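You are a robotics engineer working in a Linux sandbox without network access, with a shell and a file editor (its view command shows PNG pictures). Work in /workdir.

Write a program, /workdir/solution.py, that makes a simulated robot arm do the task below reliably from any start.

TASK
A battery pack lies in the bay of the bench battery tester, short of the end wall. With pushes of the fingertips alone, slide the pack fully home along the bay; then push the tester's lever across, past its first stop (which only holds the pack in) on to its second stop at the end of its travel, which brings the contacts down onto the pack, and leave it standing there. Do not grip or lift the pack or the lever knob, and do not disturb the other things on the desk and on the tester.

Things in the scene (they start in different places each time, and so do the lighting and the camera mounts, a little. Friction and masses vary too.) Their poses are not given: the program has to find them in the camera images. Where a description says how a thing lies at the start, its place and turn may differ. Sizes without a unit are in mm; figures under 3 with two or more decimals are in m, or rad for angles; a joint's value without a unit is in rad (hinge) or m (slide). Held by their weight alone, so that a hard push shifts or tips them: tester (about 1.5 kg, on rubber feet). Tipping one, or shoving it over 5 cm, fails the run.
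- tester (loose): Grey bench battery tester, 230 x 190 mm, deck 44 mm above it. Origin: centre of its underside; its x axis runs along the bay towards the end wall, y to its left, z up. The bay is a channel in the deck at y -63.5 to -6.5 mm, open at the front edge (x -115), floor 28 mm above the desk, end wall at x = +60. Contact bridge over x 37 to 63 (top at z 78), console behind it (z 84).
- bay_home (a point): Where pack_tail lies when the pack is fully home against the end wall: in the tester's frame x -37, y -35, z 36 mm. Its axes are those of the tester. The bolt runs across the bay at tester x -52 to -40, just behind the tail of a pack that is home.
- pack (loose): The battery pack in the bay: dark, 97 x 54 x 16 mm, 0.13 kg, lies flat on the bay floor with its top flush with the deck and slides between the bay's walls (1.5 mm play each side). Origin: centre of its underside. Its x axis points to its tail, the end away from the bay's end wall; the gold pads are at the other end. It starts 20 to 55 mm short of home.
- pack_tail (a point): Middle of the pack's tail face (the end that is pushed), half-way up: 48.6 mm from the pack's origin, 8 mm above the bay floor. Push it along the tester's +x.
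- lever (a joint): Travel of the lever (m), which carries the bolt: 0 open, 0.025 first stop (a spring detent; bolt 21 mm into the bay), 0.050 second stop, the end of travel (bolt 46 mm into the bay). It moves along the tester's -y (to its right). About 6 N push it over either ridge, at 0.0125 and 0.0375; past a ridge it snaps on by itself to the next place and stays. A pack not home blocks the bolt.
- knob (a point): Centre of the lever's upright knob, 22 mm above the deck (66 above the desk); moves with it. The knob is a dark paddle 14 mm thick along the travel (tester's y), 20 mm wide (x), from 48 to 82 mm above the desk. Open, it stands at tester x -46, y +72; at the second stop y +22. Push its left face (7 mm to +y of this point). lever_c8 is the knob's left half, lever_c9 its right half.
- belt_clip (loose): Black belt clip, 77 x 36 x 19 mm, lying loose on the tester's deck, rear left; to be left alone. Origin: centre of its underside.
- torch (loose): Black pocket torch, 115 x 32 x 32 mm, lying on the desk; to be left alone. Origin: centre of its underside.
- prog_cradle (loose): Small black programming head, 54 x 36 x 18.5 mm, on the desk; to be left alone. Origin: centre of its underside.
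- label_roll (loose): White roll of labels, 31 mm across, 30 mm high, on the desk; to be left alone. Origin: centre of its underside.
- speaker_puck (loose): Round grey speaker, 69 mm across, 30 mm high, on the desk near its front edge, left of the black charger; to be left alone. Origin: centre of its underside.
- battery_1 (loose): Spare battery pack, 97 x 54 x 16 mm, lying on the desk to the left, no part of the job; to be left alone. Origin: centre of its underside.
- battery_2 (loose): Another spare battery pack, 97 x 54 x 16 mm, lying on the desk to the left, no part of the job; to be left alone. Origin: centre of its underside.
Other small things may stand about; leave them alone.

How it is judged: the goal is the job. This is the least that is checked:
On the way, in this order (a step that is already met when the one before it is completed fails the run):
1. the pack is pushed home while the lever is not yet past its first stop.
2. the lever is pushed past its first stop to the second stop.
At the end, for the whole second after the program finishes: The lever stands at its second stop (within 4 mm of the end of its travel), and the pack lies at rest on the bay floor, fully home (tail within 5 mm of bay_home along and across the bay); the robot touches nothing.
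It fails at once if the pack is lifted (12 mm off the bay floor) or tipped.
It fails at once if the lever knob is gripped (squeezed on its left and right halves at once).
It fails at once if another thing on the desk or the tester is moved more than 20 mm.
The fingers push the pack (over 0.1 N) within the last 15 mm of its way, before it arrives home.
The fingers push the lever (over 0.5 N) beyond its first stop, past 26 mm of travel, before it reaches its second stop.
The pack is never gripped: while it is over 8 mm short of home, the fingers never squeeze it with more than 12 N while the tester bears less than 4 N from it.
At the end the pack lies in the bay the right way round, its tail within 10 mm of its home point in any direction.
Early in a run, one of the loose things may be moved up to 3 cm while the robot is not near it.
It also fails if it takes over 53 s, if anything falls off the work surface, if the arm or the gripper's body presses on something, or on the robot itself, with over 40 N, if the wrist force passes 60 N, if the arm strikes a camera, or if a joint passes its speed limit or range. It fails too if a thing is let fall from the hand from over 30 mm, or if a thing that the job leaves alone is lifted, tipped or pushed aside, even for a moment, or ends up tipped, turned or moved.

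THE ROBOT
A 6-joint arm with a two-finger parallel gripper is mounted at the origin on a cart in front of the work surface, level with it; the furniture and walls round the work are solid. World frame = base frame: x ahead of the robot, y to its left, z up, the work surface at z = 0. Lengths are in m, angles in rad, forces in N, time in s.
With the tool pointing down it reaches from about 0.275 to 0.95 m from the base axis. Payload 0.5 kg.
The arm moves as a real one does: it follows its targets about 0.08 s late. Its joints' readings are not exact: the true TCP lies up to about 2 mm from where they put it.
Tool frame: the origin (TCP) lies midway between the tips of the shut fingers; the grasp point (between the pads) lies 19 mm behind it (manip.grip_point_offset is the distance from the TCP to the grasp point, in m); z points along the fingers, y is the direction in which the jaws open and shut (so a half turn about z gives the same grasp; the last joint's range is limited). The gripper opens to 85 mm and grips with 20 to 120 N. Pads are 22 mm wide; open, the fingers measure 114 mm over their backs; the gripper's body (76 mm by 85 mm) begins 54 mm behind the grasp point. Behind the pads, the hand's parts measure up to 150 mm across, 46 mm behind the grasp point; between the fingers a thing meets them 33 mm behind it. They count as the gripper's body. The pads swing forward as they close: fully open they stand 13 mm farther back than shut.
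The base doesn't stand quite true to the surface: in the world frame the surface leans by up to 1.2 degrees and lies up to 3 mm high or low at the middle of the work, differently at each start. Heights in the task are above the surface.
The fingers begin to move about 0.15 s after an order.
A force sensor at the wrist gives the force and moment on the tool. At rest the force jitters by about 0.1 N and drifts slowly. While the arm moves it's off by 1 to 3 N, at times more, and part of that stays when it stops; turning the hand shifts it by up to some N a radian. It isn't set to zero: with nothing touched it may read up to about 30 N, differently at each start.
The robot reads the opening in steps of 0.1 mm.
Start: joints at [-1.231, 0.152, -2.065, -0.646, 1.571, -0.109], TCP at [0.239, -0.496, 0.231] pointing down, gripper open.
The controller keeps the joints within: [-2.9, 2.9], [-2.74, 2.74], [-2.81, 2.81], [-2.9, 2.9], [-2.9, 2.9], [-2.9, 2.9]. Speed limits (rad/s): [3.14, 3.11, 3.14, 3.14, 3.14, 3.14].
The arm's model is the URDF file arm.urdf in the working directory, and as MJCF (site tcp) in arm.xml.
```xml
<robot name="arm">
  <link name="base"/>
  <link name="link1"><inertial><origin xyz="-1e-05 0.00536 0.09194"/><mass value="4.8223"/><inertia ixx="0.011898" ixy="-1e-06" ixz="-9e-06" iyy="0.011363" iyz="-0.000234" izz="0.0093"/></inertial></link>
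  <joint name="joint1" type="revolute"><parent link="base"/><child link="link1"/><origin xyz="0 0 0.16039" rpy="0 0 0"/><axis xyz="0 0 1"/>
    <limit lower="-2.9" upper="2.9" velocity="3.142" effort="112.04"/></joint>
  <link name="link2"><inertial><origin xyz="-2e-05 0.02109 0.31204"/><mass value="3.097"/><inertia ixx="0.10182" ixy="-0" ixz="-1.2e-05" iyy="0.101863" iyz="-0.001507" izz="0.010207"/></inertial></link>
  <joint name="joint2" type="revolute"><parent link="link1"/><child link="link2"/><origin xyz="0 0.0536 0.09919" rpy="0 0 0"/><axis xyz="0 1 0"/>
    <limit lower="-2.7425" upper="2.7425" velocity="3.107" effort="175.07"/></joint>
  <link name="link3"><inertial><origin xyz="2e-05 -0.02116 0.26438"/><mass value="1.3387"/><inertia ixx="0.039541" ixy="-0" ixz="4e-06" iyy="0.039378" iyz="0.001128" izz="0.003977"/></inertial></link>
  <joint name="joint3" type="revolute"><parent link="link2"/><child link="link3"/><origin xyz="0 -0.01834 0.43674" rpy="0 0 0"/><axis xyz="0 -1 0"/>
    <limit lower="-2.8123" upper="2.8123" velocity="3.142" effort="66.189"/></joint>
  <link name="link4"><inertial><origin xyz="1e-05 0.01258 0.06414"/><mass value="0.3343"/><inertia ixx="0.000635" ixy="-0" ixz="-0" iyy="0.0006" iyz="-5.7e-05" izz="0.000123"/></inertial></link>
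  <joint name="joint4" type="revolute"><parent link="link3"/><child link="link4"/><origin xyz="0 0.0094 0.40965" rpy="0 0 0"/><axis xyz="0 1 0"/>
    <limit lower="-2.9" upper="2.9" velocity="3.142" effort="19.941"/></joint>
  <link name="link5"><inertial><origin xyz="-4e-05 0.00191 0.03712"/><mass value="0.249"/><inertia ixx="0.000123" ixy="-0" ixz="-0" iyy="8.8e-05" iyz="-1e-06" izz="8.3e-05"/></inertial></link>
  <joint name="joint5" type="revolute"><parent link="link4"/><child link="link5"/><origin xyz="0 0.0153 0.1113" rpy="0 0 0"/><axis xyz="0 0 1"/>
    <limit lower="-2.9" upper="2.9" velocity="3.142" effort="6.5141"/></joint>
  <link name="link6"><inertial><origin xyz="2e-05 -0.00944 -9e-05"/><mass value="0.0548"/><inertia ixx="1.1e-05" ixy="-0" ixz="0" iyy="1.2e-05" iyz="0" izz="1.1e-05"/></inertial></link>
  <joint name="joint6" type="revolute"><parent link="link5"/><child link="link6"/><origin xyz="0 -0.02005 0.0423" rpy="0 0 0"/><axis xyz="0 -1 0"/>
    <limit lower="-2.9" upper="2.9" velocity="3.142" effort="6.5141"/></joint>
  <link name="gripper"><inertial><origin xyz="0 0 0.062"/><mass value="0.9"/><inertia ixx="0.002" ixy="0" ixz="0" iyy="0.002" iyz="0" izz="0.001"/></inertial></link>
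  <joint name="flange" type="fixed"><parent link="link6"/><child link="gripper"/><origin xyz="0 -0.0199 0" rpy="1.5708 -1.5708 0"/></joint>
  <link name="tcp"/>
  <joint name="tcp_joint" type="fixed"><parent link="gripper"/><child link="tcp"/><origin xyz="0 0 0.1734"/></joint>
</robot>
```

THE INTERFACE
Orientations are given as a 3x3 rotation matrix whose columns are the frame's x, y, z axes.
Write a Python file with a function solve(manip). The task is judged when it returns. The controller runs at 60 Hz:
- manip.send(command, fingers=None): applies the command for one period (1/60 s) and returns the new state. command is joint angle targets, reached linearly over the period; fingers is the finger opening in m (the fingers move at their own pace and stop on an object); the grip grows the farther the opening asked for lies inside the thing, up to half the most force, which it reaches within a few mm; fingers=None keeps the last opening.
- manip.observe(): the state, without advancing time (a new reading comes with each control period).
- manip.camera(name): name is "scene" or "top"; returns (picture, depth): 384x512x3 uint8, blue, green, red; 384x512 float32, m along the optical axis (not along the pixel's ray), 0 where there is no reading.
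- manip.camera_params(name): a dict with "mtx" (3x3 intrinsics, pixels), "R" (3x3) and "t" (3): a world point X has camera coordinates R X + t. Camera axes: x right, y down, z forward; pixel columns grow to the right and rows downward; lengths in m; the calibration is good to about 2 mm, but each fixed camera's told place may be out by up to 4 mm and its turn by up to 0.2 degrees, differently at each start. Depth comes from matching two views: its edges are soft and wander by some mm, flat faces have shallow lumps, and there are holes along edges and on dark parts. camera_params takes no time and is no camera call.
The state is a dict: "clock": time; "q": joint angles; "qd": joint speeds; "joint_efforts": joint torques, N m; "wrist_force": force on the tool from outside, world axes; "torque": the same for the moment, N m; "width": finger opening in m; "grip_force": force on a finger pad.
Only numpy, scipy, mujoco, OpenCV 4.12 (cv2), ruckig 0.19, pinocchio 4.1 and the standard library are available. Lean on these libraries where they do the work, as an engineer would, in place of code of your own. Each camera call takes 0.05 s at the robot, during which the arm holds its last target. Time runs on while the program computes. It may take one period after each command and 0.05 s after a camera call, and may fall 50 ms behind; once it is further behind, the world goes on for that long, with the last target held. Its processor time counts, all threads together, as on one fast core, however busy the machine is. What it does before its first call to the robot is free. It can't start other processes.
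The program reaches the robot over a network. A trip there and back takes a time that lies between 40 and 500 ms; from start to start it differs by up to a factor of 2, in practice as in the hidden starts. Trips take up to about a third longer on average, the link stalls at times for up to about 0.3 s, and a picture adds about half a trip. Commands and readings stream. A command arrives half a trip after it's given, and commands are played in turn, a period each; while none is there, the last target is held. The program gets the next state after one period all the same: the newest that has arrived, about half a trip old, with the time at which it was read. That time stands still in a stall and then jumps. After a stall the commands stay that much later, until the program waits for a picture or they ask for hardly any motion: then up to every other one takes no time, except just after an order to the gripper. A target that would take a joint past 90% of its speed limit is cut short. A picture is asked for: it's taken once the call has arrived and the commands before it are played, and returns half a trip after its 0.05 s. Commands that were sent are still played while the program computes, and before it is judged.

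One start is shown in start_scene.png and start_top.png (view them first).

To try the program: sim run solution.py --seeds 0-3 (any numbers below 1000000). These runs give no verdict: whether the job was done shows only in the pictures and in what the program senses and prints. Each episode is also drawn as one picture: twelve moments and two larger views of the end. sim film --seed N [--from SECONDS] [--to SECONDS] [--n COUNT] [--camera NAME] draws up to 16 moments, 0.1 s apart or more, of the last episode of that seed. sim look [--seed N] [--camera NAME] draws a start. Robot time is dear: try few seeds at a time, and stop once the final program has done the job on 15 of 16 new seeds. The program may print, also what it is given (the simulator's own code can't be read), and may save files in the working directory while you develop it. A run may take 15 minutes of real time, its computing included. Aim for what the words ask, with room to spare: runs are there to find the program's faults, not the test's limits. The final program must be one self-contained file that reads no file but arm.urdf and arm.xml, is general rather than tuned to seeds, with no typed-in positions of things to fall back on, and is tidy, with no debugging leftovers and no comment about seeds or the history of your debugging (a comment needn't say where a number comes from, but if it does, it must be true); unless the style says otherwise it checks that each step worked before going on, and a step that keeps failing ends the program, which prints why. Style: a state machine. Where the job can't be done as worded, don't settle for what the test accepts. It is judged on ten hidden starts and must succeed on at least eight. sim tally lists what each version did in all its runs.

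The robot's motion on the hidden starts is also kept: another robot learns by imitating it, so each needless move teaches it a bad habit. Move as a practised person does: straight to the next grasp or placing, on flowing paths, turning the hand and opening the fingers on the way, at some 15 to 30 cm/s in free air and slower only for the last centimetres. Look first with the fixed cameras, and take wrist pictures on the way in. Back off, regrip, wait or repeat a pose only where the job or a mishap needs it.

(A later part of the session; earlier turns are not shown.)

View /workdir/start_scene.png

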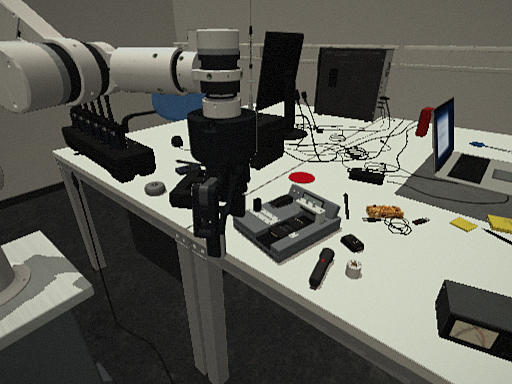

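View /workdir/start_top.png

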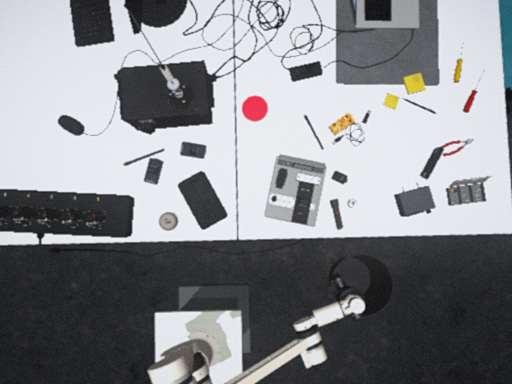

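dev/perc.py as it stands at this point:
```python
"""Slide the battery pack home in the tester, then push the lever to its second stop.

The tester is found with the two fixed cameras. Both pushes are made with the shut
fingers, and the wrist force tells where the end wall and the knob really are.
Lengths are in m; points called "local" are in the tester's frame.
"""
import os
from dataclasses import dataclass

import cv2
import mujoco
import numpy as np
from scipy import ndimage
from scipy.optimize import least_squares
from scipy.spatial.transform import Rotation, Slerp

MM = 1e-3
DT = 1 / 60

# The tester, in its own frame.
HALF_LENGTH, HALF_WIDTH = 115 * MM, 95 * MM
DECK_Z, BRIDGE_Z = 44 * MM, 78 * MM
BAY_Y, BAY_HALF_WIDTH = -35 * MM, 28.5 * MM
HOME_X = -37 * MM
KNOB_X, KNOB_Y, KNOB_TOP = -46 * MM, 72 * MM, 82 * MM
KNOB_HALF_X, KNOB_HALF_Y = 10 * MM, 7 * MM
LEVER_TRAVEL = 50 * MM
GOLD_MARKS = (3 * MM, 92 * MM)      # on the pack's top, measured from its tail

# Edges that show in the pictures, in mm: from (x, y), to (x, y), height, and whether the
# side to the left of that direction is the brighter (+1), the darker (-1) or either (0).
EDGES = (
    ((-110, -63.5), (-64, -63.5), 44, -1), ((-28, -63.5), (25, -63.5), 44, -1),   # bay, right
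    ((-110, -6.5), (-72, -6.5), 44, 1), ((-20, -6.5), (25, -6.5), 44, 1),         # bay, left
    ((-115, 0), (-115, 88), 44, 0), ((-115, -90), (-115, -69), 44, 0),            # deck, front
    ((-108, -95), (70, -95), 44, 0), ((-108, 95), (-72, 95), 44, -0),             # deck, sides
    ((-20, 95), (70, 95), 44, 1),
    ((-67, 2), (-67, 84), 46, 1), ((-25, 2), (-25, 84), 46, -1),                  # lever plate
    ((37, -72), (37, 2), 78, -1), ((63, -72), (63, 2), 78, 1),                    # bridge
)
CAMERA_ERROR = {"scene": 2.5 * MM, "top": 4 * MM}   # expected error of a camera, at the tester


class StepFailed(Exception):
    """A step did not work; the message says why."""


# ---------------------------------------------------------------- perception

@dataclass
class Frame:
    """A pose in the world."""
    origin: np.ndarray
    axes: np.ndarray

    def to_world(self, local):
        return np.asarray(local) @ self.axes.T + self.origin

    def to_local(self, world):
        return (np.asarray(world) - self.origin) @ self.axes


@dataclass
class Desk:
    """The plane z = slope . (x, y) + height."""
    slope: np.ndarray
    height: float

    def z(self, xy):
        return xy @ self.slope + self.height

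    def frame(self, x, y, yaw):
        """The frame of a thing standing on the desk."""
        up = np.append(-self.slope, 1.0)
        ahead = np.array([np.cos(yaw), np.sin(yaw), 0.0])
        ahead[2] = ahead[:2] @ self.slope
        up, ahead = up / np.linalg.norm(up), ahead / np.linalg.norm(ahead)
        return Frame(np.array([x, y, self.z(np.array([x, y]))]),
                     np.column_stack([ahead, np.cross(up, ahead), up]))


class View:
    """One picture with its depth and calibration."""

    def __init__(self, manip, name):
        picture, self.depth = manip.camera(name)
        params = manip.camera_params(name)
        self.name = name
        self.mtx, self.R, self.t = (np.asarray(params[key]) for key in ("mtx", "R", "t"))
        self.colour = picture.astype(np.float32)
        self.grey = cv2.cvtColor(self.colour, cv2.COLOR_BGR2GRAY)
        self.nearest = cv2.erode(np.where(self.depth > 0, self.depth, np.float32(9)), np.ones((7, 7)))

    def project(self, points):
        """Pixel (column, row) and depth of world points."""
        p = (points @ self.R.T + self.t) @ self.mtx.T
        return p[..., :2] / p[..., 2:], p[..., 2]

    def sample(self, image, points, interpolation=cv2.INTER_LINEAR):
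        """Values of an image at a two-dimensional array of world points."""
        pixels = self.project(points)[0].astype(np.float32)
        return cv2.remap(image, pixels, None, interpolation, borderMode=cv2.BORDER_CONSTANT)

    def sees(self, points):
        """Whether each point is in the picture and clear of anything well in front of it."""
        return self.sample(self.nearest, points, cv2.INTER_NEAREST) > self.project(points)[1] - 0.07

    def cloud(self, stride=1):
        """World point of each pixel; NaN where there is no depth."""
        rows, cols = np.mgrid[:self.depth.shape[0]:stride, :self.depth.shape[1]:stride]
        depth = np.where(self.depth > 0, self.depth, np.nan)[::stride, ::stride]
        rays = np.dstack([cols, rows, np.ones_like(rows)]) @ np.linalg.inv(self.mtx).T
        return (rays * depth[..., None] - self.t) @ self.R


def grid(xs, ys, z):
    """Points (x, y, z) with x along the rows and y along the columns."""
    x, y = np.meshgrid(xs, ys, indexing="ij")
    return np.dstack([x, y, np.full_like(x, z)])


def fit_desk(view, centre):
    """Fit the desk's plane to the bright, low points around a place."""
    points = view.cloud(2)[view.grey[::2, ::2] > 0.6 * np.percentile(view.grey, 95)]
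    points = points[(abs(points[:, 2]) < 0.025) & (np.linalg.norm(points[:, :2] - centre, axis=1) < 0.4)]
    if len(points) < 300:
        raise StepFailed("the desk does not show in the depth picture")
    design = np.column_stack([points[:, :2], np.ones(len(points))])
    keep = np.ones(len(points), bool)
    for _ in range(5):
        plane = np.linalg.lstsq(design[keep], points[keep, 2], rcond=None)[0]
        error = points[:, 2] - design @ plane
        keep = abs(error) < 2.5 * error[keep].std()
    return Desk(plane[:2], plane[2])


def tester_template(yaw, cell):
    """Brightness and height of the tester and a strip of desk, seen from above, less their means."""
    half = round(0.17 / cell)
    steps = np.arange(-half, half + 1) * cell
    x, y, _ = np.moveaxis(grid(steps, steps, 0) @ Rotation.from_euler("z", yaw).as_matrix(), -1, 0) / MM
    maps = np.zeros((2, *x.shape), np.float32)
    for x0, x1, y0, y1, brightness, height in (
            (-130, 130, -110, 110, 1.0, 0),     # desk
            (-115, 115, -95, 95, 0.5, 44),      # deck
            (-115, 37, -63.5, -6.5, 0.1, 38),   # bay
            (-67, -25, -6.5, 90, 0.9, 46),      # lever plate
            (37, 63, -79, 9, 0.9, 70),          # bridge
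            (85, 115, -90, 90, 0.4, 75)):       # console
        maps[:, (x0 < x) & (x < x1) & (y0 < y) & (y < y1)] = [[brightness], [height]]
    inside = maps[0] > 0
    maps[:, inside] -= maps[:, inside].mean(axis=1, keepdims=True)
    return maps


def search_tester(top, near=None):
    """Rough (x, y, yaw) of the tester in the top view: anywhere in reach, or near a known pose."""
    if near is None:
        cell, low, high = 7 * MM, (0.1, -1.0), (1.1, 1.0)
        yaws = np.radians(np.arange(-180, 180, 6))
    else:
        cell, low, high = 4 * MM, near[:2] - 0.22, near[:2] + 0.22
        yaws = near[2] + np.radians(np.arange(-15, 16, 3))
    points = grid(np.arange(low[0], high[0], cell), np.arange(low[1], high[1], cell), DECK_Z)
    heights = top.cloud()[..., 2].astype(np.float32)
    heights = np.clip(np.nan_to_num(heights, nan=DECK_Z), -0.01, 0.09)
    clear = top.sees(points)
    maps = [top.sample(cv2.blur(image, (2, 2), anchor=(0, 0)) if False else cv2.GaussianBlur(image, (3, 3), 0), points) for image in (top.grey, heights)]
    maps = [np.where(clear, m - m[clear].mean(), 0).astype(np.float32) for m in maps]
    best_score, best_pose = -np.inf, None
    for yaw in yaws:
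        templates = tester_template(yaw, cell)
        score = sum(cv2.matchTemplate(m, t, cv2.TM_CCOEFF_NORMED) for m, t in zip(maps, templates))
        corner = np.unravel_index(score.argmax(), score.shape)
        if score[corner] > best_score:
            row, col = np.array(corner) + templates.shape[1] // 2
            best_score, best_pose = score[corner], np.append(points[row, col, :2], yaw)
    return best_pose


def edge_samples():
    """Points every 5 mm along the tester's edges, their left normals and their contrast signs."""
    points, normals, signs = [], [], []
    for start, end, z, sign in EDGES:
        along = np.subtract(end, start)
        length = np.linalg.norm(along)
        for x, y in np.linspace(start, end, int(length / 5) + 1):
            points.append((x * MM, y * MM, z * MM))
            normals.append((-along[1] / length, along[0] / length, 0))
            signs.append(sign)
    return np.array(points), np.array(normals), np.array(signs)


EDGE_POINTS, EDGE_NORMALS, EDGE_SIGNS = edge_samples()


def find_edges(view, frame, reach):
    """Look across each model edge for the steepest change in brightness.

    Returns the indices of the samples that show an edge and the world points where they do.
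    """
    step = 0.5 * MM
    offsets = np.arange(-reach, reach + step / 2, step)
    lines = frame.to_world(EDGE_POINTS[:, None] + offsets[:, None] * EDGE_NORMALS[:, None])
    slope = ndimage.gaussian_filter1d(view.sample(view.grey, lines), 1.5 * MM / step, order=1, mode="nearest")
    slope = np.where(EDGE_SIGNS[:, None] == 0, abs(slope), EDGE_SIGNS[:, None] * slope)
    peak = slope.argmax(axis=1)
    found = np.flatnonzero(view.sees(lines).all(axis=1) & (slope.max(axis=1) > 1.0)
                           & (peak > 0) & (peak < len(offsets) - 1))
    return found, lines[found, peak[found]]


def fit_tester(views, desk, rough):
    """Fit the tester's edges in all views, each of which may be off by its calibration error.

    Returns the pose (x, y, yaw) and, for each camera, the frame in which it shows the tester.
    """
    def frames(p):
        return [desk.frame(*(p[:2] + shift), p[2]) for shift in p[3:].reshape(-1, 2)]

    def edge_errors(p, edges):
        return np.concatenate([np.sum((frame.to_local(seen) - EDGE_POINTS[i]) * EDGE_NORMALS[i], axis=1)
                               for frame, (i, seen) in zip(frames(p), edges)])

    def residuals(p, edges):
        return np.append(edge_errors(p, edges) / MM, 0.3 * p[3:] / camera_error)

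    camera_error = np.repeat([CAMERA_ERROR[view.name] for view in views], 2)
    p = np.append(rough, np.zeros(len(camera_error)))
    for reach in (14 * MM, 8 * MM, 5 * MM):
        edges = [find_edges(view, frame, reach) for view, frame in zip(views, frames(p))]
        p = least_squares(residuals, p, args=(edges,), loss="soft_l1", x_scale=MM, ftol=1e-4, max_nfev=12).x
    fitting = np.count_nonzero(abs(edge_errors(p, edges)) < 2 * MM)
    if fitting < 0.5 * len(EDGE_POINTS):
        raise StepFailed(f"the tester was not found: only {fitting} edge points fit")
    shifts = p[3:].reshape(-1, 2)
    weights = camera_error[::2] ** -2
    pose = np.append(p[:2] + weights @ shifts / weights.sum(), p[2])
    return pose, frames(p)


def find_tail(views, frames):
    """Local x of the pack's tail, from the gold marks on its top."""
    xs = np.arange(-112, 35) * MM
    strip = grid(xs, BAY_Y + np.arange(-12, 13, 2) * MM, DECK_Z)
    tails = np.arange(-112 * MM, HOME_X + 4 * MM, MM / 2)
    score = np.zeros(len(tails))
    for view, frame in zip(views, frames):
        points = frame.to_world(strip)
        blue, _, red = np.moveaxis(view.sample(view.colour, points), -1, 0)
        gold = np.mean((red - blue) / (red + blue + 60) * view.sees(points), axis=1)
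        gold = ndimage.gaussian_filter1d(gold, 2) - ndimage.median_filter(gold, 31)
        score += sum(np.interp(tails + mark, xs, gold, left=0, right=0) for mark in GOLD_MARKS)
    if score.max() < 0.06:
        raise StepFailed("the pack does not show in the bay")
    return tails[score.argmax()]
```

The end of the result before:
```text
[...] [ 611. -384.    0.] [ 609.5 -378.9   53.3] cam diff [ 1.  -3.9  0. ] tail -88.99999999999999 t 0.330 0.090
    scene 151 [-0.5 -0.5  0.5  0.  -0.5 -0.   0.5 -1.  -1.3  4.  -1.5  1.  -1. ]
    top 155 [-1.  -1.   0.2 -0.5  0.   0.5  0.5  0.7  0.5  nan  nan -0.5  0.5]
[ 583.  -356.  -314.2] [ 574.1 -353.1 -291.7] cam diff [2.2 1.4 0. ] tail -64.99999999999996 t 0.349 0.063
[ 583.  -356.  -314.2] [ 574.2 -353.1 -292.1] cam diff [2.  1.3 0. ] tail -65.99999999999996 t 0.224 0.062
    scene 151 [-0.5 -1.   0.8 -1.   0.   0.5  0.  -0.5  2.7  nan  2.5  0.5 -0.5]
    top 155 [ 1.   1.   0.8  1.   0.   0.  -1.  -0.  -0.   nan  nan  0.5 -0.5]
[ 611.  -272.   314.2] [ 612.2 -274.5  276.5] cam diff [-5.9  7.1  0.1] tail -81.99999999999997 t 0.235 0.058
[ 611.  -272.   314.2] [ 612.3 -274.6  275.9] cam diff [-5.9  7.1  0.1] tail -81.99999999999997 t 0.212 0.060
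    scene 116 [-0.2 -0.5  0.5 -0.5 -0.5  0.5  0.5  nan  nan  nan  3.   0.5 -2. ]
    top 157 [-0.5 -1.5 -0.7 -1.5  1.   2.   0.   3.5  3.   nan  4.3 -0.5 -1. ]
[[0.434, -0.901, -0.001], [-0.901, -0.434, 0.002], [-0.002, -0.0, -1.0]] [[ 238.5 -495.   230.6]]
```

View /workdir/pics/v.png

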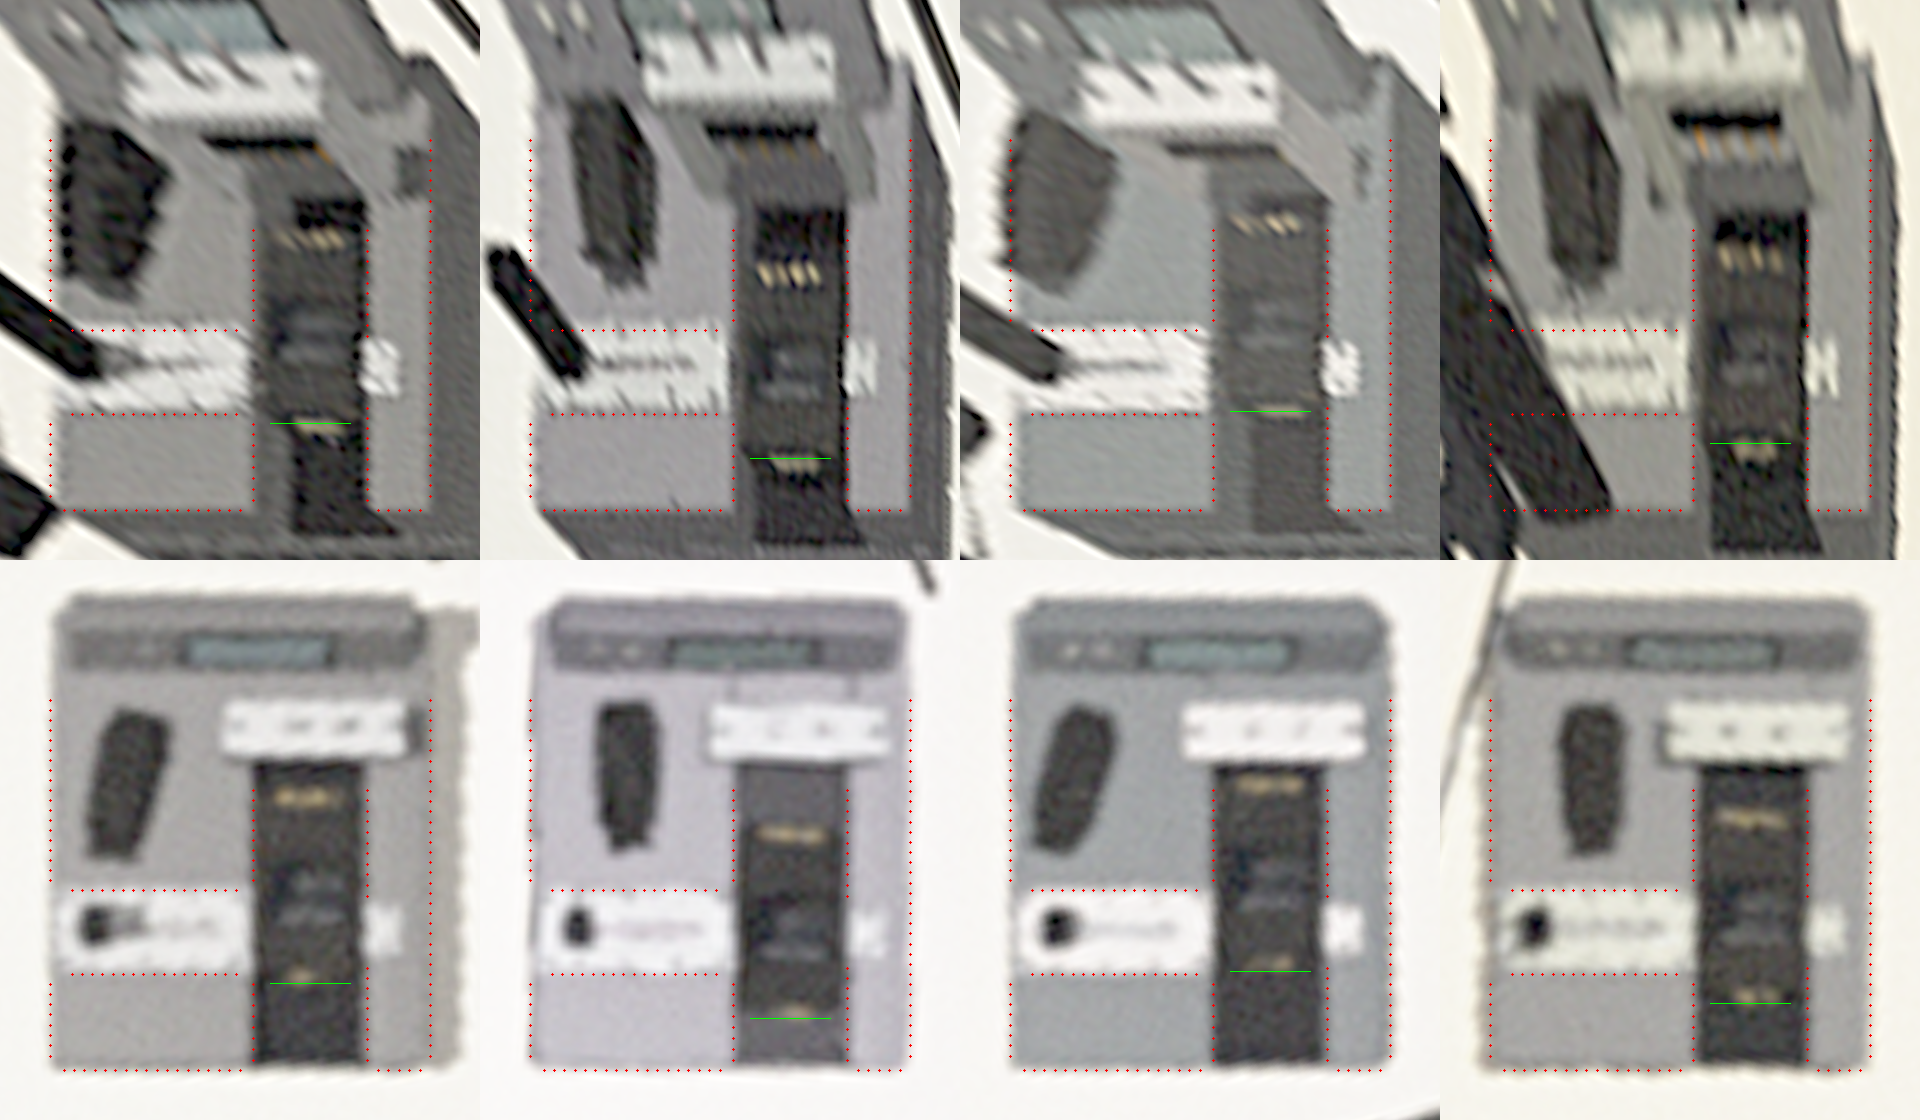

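```bash
cd /workdir; python - <<'E'
s=open('dev/perc.py').read()
s=s.replace("((-67, 2), (-67, 84), 46, 1), ((-25, 2), (-25, 84), 46, -1), ","((-66, 2), (-66, 84), 46, -1), ((-26, 2), (-26, 84), 46, 1), ").replace("44, -0),   ","44, 1),    ")
s=s.replace("top.sample(cv2.blur(image, (2, 2), anchor=(0, 0)) if False else cv2.GaussianBlur(image, (3, 3), 0), points)","top.sample(cv2.GaussianBlur(image, (3, 3), 0), points)")
a=s.index("def tester_template"); b=s.index("def edge_samples")
s=s[:a]+'''def tester_template(yaw):
    """Brightness and height of the tester and a strip of desk, seen from above, less their means."""
    steps = np.arange(-21, 22) * SEARCH_CELL
    local = grid(steps, steps, 0) @ Rotation.from_euler("z", yaw).as_matrix()
    x, y = local[..., 0] / MM, local[..., 1] / MM
    maps = np.zeros((2, *x.shape), np.float32)
    for x0, x1, y0, y1, brightness, height in (
            (-130, 130, -110, 110, 1.0, 0),     # desk
            (-115, 115, -95, 95, 0.5, 44),      # deck
            (-115, 37, -63.5, -6.5, 0.1, 38),   # bay
            (-66, -26, -6.5, 90, 0.9, 46),      # lever plate
            (37, 63, -79, 9, 0.9, 70),          # bridge
            (85, 115, -90, 90, 0.4, 75)):       # console
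        maps[:, (x0 < x) & (x < x1) & (y0 < y) & (y < y1)] = [[brightness], [height]]
    inside = maps[0] > 0
    maps[:, inside] -= maps[:, inside].mean(axis=1, keepdims=True)
    return maps


SEARCH_CELL = 8 * MM
TEMPLATES = [(yaw, tester_template(yaw)) for yaw in np.radians(np.arange(-180, 180, 5))]


def search_tester(top, near=None):
    """Rough (x, y, yaw) of the tester in the top view: anywhere in reach, or near a known pose."""
    low, high = ((0.15, -0.95), (1.1, 0.95)) if near is None else (near[:2] - 0.22, near[:2] + 0.22)
    points = grid(np.arange(low[0], high[0], SEARCH_CELL), np.arange(low[1], high[1], SEARCH_CELL), DECK_Z)
    heights = np.clip(np.nan_to_num(top.cloud()[..., 2], nan=DECK_Z), -0.01, 0.09).astype(np.float32)
    clear = top.sees(points)
    maps = [top.sample(cv2.GaussianBlur(image, (3, 3), 0), points) for image in (top.grey, heights)]
    maps = [np.where(clear, m - m[clear].mean(), 0) for m in maps]
    best_score, best_pose = -np.inf, None
    for yaw, templates in TEMPLATES:
        if near is not None and np.cos(yaw - near[2]) < np.cos(0.3):
            continue
        score = sum(cv2.matchTemplate(m, t, cv2.TM_CCOEFF_NORMED) for m, t in zip(maps, templates))
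        corner = np.unravel_index(score.argmax(), score.shape)
        if score[corner] > best_score:
            row, col = np.array(corner) + templates.shape[1] // 2
            best_score, best_pose = score[corner], np.append(points[row, col, :2], yaw)
    return best_pose


'''+s[b:]
s=s.replace("MM = 1e-3\n","cv2.setNumThreads(1)\n\nMM = 1e-3\n")
s+='''

def find_lever(scene, frame):
    """Travel of the lever: where the foot of the dark knob stands out from what is beside it."""
    travels = np.arange(-5, 56) * MM
    heights = np.arange(52, 64, 2) * MM
    axis = frame.to_world([[(KNOB_X, KNOB_Y - travel, z) for z in heights] for travel in travels])
    beside = 17 * MM * scene.R[0]
    knob, left, right = (scene.sample(scene.grey, axis + shift).mean(axis=1) for shift in (0, -beside, beside))
    contrast = (np.minimum(left, right) - knob) / (knob + 30) * scene.sees(axis).all(axis=1)
    if contrast.max() < 0.5:
        return None
    return np.average(travels, weights=np.maximum(contrast - 0.6 * contrast.max(), 0))
'''
open('dev/perc.py','w').write(s)
t=open('dev/t.py').read().replace("'t %.3f","find_lever(vs[0],fr[0]),'t %.3f")
open('dev/t.py','w').write(t)
E
python dev/t.py
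cat > dev/motion.py <<'E'


# ---------------------------------------------------------------- motion

FAST, BRISK, PUSH, CREEP = 0.28, 0.12, 0.05, 0.010
ACCELERATION = 0.7
BUMP_FORCE = 15.0


def plan_path(start, legs, end_speed=0.0):
    points, limits = [np.asarray(start)], [legs[0][1]]
    corners = [np.asarray(start)] + [np.asarray(leg[0]) for leg in legs]

    def add(new_points, speed):
        points.extend(new_points)
        limits.extend([speed] * len(new_points))

    def fractions(length):
        return np.linspace(0, 1, int(length / (0.5 * MM)) + 2)[1:, None]

    for i, (corner, speed, rounding) in enumerate(legs):
        before = corner - points[-1]
        after = corners[i + 2] - corner if rounding else before
        length_before, length_after = np.linalg.norm(before), np.linalg.norm(after)
        entry = corner - before * min(rounding / max(length_before, 1e-9), 1)
        leave = corner + after * min(rounding / max(length_after, 1e-9), 0.5)
        add(points[-1] + fractions(length_before) * (entry - points[-1]), speed)
        if rounding:
            u = fractions(2 * rounding)
            add((1 - u) ** 2 * entry + 2 * u * (1 - u) * corner + u ** 2 * leave, max(speed, legs[i + 1][1]))
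    points, limits = np.array(points), np.array(limits)
    distinct = np.append(True, np.linalg.norm(np.diff(points, axis=0), axis=1) > 1e-7)
    points, limits = points[distinct], limits[distinct]
    steps = np.linalg.norm(np.diff(points, axis=0), axis=1)
    tangents = np.diff(points, axis=0) / steps[:, None]
    curvature = np.linalg.norm(np.diff(tangents, axis=0), axis=1) / (0.5 * (steps[1:] + steps[:-1]))
    limits[1:-1] = np.minimum(limits[1:-1], np.sqrt(ACCELERATION / np.maximum(curvature, 1e-6)))
    limits[0], limits[-1] = 0.0, end_speed
    gain = 2 * ACCELERATION * np.append(0, np.cumsum(steps))
    squared = np.minimum(np.minimum.accumulate(limits ** 2 - gain) + gain,
                         np.minimum.accumulate((limits ** 2 + gain)[::-1])[::-1] - gain)
    speeds = np.sqrt(np.maximum(squared, 0))
    times = np.append(0, np.cumsum(2 * steps / (speeds[1:] + speeds[:-1])))
    ticks = np.arange(0, times[-1] + 3 * DT, DT) - 2 * DT
    ticks = np.arange(-2, np.ceil(times[-1] / DT) + 3) * DT
    path = np.column_stack([np.interp(ticks, times, column) for column in points.T])
    path += np.maximum(ticks - times[-1], 0)[:, None] * end_speed * tangents[-1]
    path = ndimage.uniform_filter1d(path, 5, axis=0, mode="nearest")
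    return path[:-2] if end_speed else path


class Arm:
    def __init__(self, manip):
        self.model = mujoco.MjModel.from_xml_path("arm.xml")
        self.data = mujoco.MjData(self.model)
        self.manip = manip
        self.state = manip.observe()
        self.q = np.array(self.state["q"])
        self.target, self.axes = self.forward(self.q)

    def forward(self, q):
        self.data.qpos[:] = q
        mujoco.mj_kinematics(self.model, self.data)
        return self.data.site_xpos[0].copy(), self.data.site_xmat[0].reshape(3, 3).copy()

    def step(self, target, axes):
        jacobian = np.zeros((6, 6))
        for _ in range(2):
            position, rotation = self.forward(self.q)
            mujoco.mj_comPos(self.model, self.data)
            mujoco.mj_jacSite(self.model, self.data, jacobian[:3], jacobian[3:], 0)
            error = np.append(target - position, Rotation.from_matrix(axes @ rotation.T).as_rotvec())
            self.q = self.q + np.linalg.solve(jacobian.T @ jacobian + 1e-6 * np.eye(6), jacobian.T @ error)
        self.target, self.axes = target, axes
        self.state = self.manip.send(self.q, 0.0)

    @property
    def tcp(self):
        return self.forward(self.state["q"])[0]

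    @property
    def force(self):
        return np.asarray(self.state["wrist_force"])

    def follow(self, path, axes):
        turn = Slerp([0, 1], Rotation.from_matrix([self.axes, axes]))
        u = np.linspace(0, 1, len(path))
        for p, r in zip(path, turn(u * u * (3 - 2 * u)).as_matrix()):
            self.step(p, r)


def solve(manip):
    arm = Arm(manip)
    def look(near=None):
        vs = [View(manip, n) for n in ("scene", "top")]
        r = search_tester(vs[1], near); desk = fit_desk(vs[0], r[:2]); pose, fr = fit_tester(vs, desk, r)
        try: tail = find_tail(vs, fr)
        except StepFailed: tail = np.nan
        print(manip.observe()['clock'], np.round(pose * 1e3, 1), np.round((fr[1].origin - fr[0].origin) * 1e3, 1), tail, find_lever(vs[0], fr[0]))
        return pose, desk.frame(*pose), tail
    pose, F, tail = look()
    R = F.axes @ np.array([[0, -1, 0], [-1, 0, 0], [0, 0, -1.]])
    W = lambda *p: F.to_world(np.array(p) * MM)
    t = tail / MM
    arm.follow(plan_path(arm.target, [(W(t - 26, -35, 68), FAST, 0)]), R)
    pose2, F2, tail2 = look(pose)
    if np.linalg.norm(pose2[:2] - pose[:2]) > .004: F = F2; t = tail2 / MM
    manip.F = F
    arm.follow(plan_path(arm.target, [(W(t - 22, -35, 36), BRISK, .010), (W(-56, -35, 36), PUSH, 0)], CREEP), R)
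    hist = []
    for k in range(130):
        arm.step(arm.target + F.axes[:, 0] * CREEP * DT, R)
        hist.append(-arm.force @ F.axes[:, 0])
        if k > 20 and hist[-1] - np.median(hist[12:20]) > 3: break
    x = F.to_local(arm.tcp)[0] / MM; print('wall', x)
    arm.follow(plan_path(arm.target, [(W(x - 7, -35, 37), BRISK, .004), (W(x-6, -35, 96), FAST, .045), (W(-46, 104, 96), FAST, .015), (W(-46, 104, 62), BRISK, .01), (W(-46, 79 + 11 - 43, 62), .04, 0)]), R)
    arm.follow(plan_path(arm.target, [(W(-46, 56, 63), BRISK, .006), (W(-46, 62, 150), FAST, 0)]), R)
    look(pose)
E
cat > dev/logwrap.py <<'E'


_solve = solve
class _Log:
    def __init__(s, m): s.m = m; s.log = []; s.pics = []; s.grip_point_offset = m.grip_point_offset
    def observe(s): return s.m.observe()
    def send(s, q, fingers=None):
        st = s.m.send(q, fingers); s.log.append((np.array(q), st)); return st
    def camera(s, n):
        r = s.m.camera(n); s.pics.append((n, r, len(s.log))); return r
    def camera_params(s, n): return s.m.camera_params(n)
def solve(manip):
    import pickle, time
    L = _Log(manip)
    try: _solve(L)
    finally:
        name = f'/workdir/logs/{time.time():.3f}.pkl'; print(name)
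        F = getattr(L, 'F', None)
        pickle.dump(dict(log=L.log, pics=L.pics, F=F and (F.origin, F.axes), params={n: manip.camera_params(n) for n in ('scene', 'top')}), open(name, 'wb'))
E
mkdir -p logs; cat dev/perc.py dev/motion.py dev/logwrap.py > dev/x.py; sim run dev/x.py --seeds 0-1; python -c "import matplotlib"
```

```text
[ 630.  -350.  -261.8] [ 624.5 -343.5 -247.7] cam diff [ 5.7 -2.1 -0. ] tail -72.99999999999997 0.0022127261797697745 t 0.352 0.136
[ 630.  -350.  -261.8] [ 624.6 -343.5 -247.3] cam diff [ 5.6 -2.2 -0. ] tail -71.99999999999997 0.0019738467251596567 t 0.217 0.127
    scene 176 [-0.5  0.5  0.5 -0.3 -0.  -0.   1.  -1.5 -2.   0.5 -0.5  1.  -1. ]
    top 188 [ 1.   1.   0.5  1.   1.5  1.  -2.   0.   0.  -0.  -1.  -0.  -0.5]
[ 614. -382.    0.] [ 609.8 -378.9   51. ] cam diff [ 0.9 -3.9  0. ] tail -89.99999999999999 0.001315916265476155 t 0.256 0.144
[ 614. -382.    0.] [ 609.8 -378.9   51.6] cam diff [ 0.9 -3.9  0. ] tail -88.99999999999999 0.00227664363629866 t 0.237 0.122
    scene 176 [-0.5 -0.   0.2 -0.   0.  -0.   0.5 -1.  -1.5 -0.7 -0.5  1.5 -0.7]
    top 189 [-1.3 -1.  -0.2 -0.5  0.5  0.5  0.5  0.5  0.5 -0.5 -0.  -0.5  0.5]
[ 582.  -350.  -261.8] [ 574.3 -353.2 -292.4] cam diff [2.3 1.4 0. ] tail -64.99999999999996 0.0022955895810501926 t 0.215 0.103
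[ 582.  -350.  -261.8] [ 574.4 -353.1 -293.4] cam diff [2.1 1.3 0. ] tail -65.99999999999996 0.0034001725265784253 t 0.192 0.111
    scene 181 [-0.5 -1.   0.7 -0.8  0.   0.5  0.  -0.5  2.7  0.  -1.   0.  -0.5]
    top 189 [ 0.8  1.   0.5  1.   0.5 -0.  -1.   0.  -0.   0.  -1.   0.5 -0.5]
[ 614.  -270.   261.8] [ 612.8 -274.5  271.5] cam diff [-5.7  7.1  0.1] tail -81.99999999999997 None t 0.235 0.087
[ 614.  -270.   261.8] [ 612.8 -274.6  271.5] cam diff [-5.6  7.1  0.1] tail -82.99999999999997 None t 0.151 0.095
    scene 134 [-0.5 -0.5  0.  -0.5  0.5  0.5  0.5  nan  nan -0.5 -1.   1.  -2. ]
    top 189 [-0.7 -1.5 -1.  -1.5  2.   2.   0.   3.   3.  -0.5 -0.5 -0.  -0.5]
[[0.434, -0.901, -0.001], [-0.901, -0.434, 0.002], [-0.002, -0.0, -1.0]] [[ 238.5 -495.   230.6]]
seed 0: ran (10.14 s, 0.23 s of it while the program computed)
  peaks (forces smoothed over 0.04 s; joint_speed as a share of its limit): {'wrist_N': 21.31, 'joint_speed': 0.34}
  printed:
    0.4167 [ 574.3 -353.2 -292.5] [2.2 1.4 0. ] -0.06499999999999996 0.0035748821271521
    2.4333 [ 574.3 -353.6 -292.9] [2.3 1.7 0. ] -0.06599999999999996 None
    wall -44.91541375394492
    8.7417 [ 572.1 -386.  -188.1] [2.1 1.9 0. ] -0.04299999999999994 0.001115349638250395
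    /workdir/logs/1799220353.357.pkl
seed 1: ran (10.05 s, 0.33 s of it while the program computed)
  peaks (forces smoothed over 0.04 s; joint_speed as a share of its limit): {'wrist_N': 11.09, 'joint_speed': 0.18}
  printed:
    0.3917 [ 612.5 -274.7  271.3] [-5.3  7.3  0.1] -0.08199999999999998 None
    2.55 [ 612.8 -274.5  270.7] [-5.6  7.5  0.1] -0.08299999999999998 0.0007493067971033179
    wall -51.00562846108204
    8.725 [ 612.5 -274.7  275.3] [-5.9  6.8  0.1] nan 0.048343482389444366
    /workdir/logs/1799220352.972.pkl
seed 0 drawn, picture: /workdir/pics/film_6_0.png
seed 1 drawn, picture: /workdir/pics/film_6_1.png
2 run
Traceback (most recent call last):
  File "<string>", line 1, in <module>
    import matplotlib
ModuleNotFoundError: No module named 'matplotlib'
```

View /workdir/pics/film_6_0.png

```bash
cd /workdir; cat > dev/pl.py <<'E'
import sys,pickle,numpy as np,mujoco,cv2
m=mujoco.MjModel.from_xml_path('arm.xml');d=mujoco.MjData(m)
def fk(q): d.qpos[:]=q; mujoco.mj_kinematics(m,d); return d.site_xpos[0].copy()
def load(f):
    L=pickle.load(open(f,'rb')); o,A=L['F']
    c=np.array([(fk(q)-o)@A for q,s in L['log']])*1e3; p=np.array([(fk(s['q'])-o)@A for q,s in L['log']])*1e3
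    F=np.array([s['wrist_force']@A for q,s in L['log']]); F-=F[0]; t=np.array([s['clock'] for q,s in L['log']])
    return L,c,p,F,t
if __name__=='__main__':
  ims=[]
  for f in sys.argv[1:]:
    L,c,p,F,t=load(f); n=len(t); im=np.full((700,1800,3),255,np.uint8); x=np.arange(n)*1790/n
    def pl(y,col,th=1): cv2.polylines(im,[np.c_[x,y].astype(np.int32)],False,col,th,cv2.LINE_AA)
    for v in range(-100,151,25): pl(x*0+200-v*1.3,(225,)*3); cv2.putText(im,str(v),(0,int(200-v*1.3)),0,.4,(0,0,0))
    for v in range(-12,13,2): pl(x*0+530-v*14,(225,)*3); cv2.putText(im,str(v),(0,int(530-v*14)),0,.4,(0,0,0))
    for k in range(0,n,30): cv2.line(im,(int(x[k]),0),(int(x[k]),700),(225,)*3); cv2.putText(im,str(k),(int(x[k]),695),0,.4,(0,0,0))
    for k,col in enumerate(((0,0,255),(0,160,0),(255,0,0))):
        pl((200-c[:,k]*1.3).clip(0,350),tuple(150+v*.4 for v in col)); pl((200-p[:,k]*1.3).clip(0,350),col); pl(530-F[:,k]*14,col)
    ims.append(im)
  cv2.imwrite('pics/pl.png',np.vstack(ims))
E
python dev/pl.py logs/1799220353.357.pkl logs/1799220352.972.pkl
```

View /workdir/pics/pl.png

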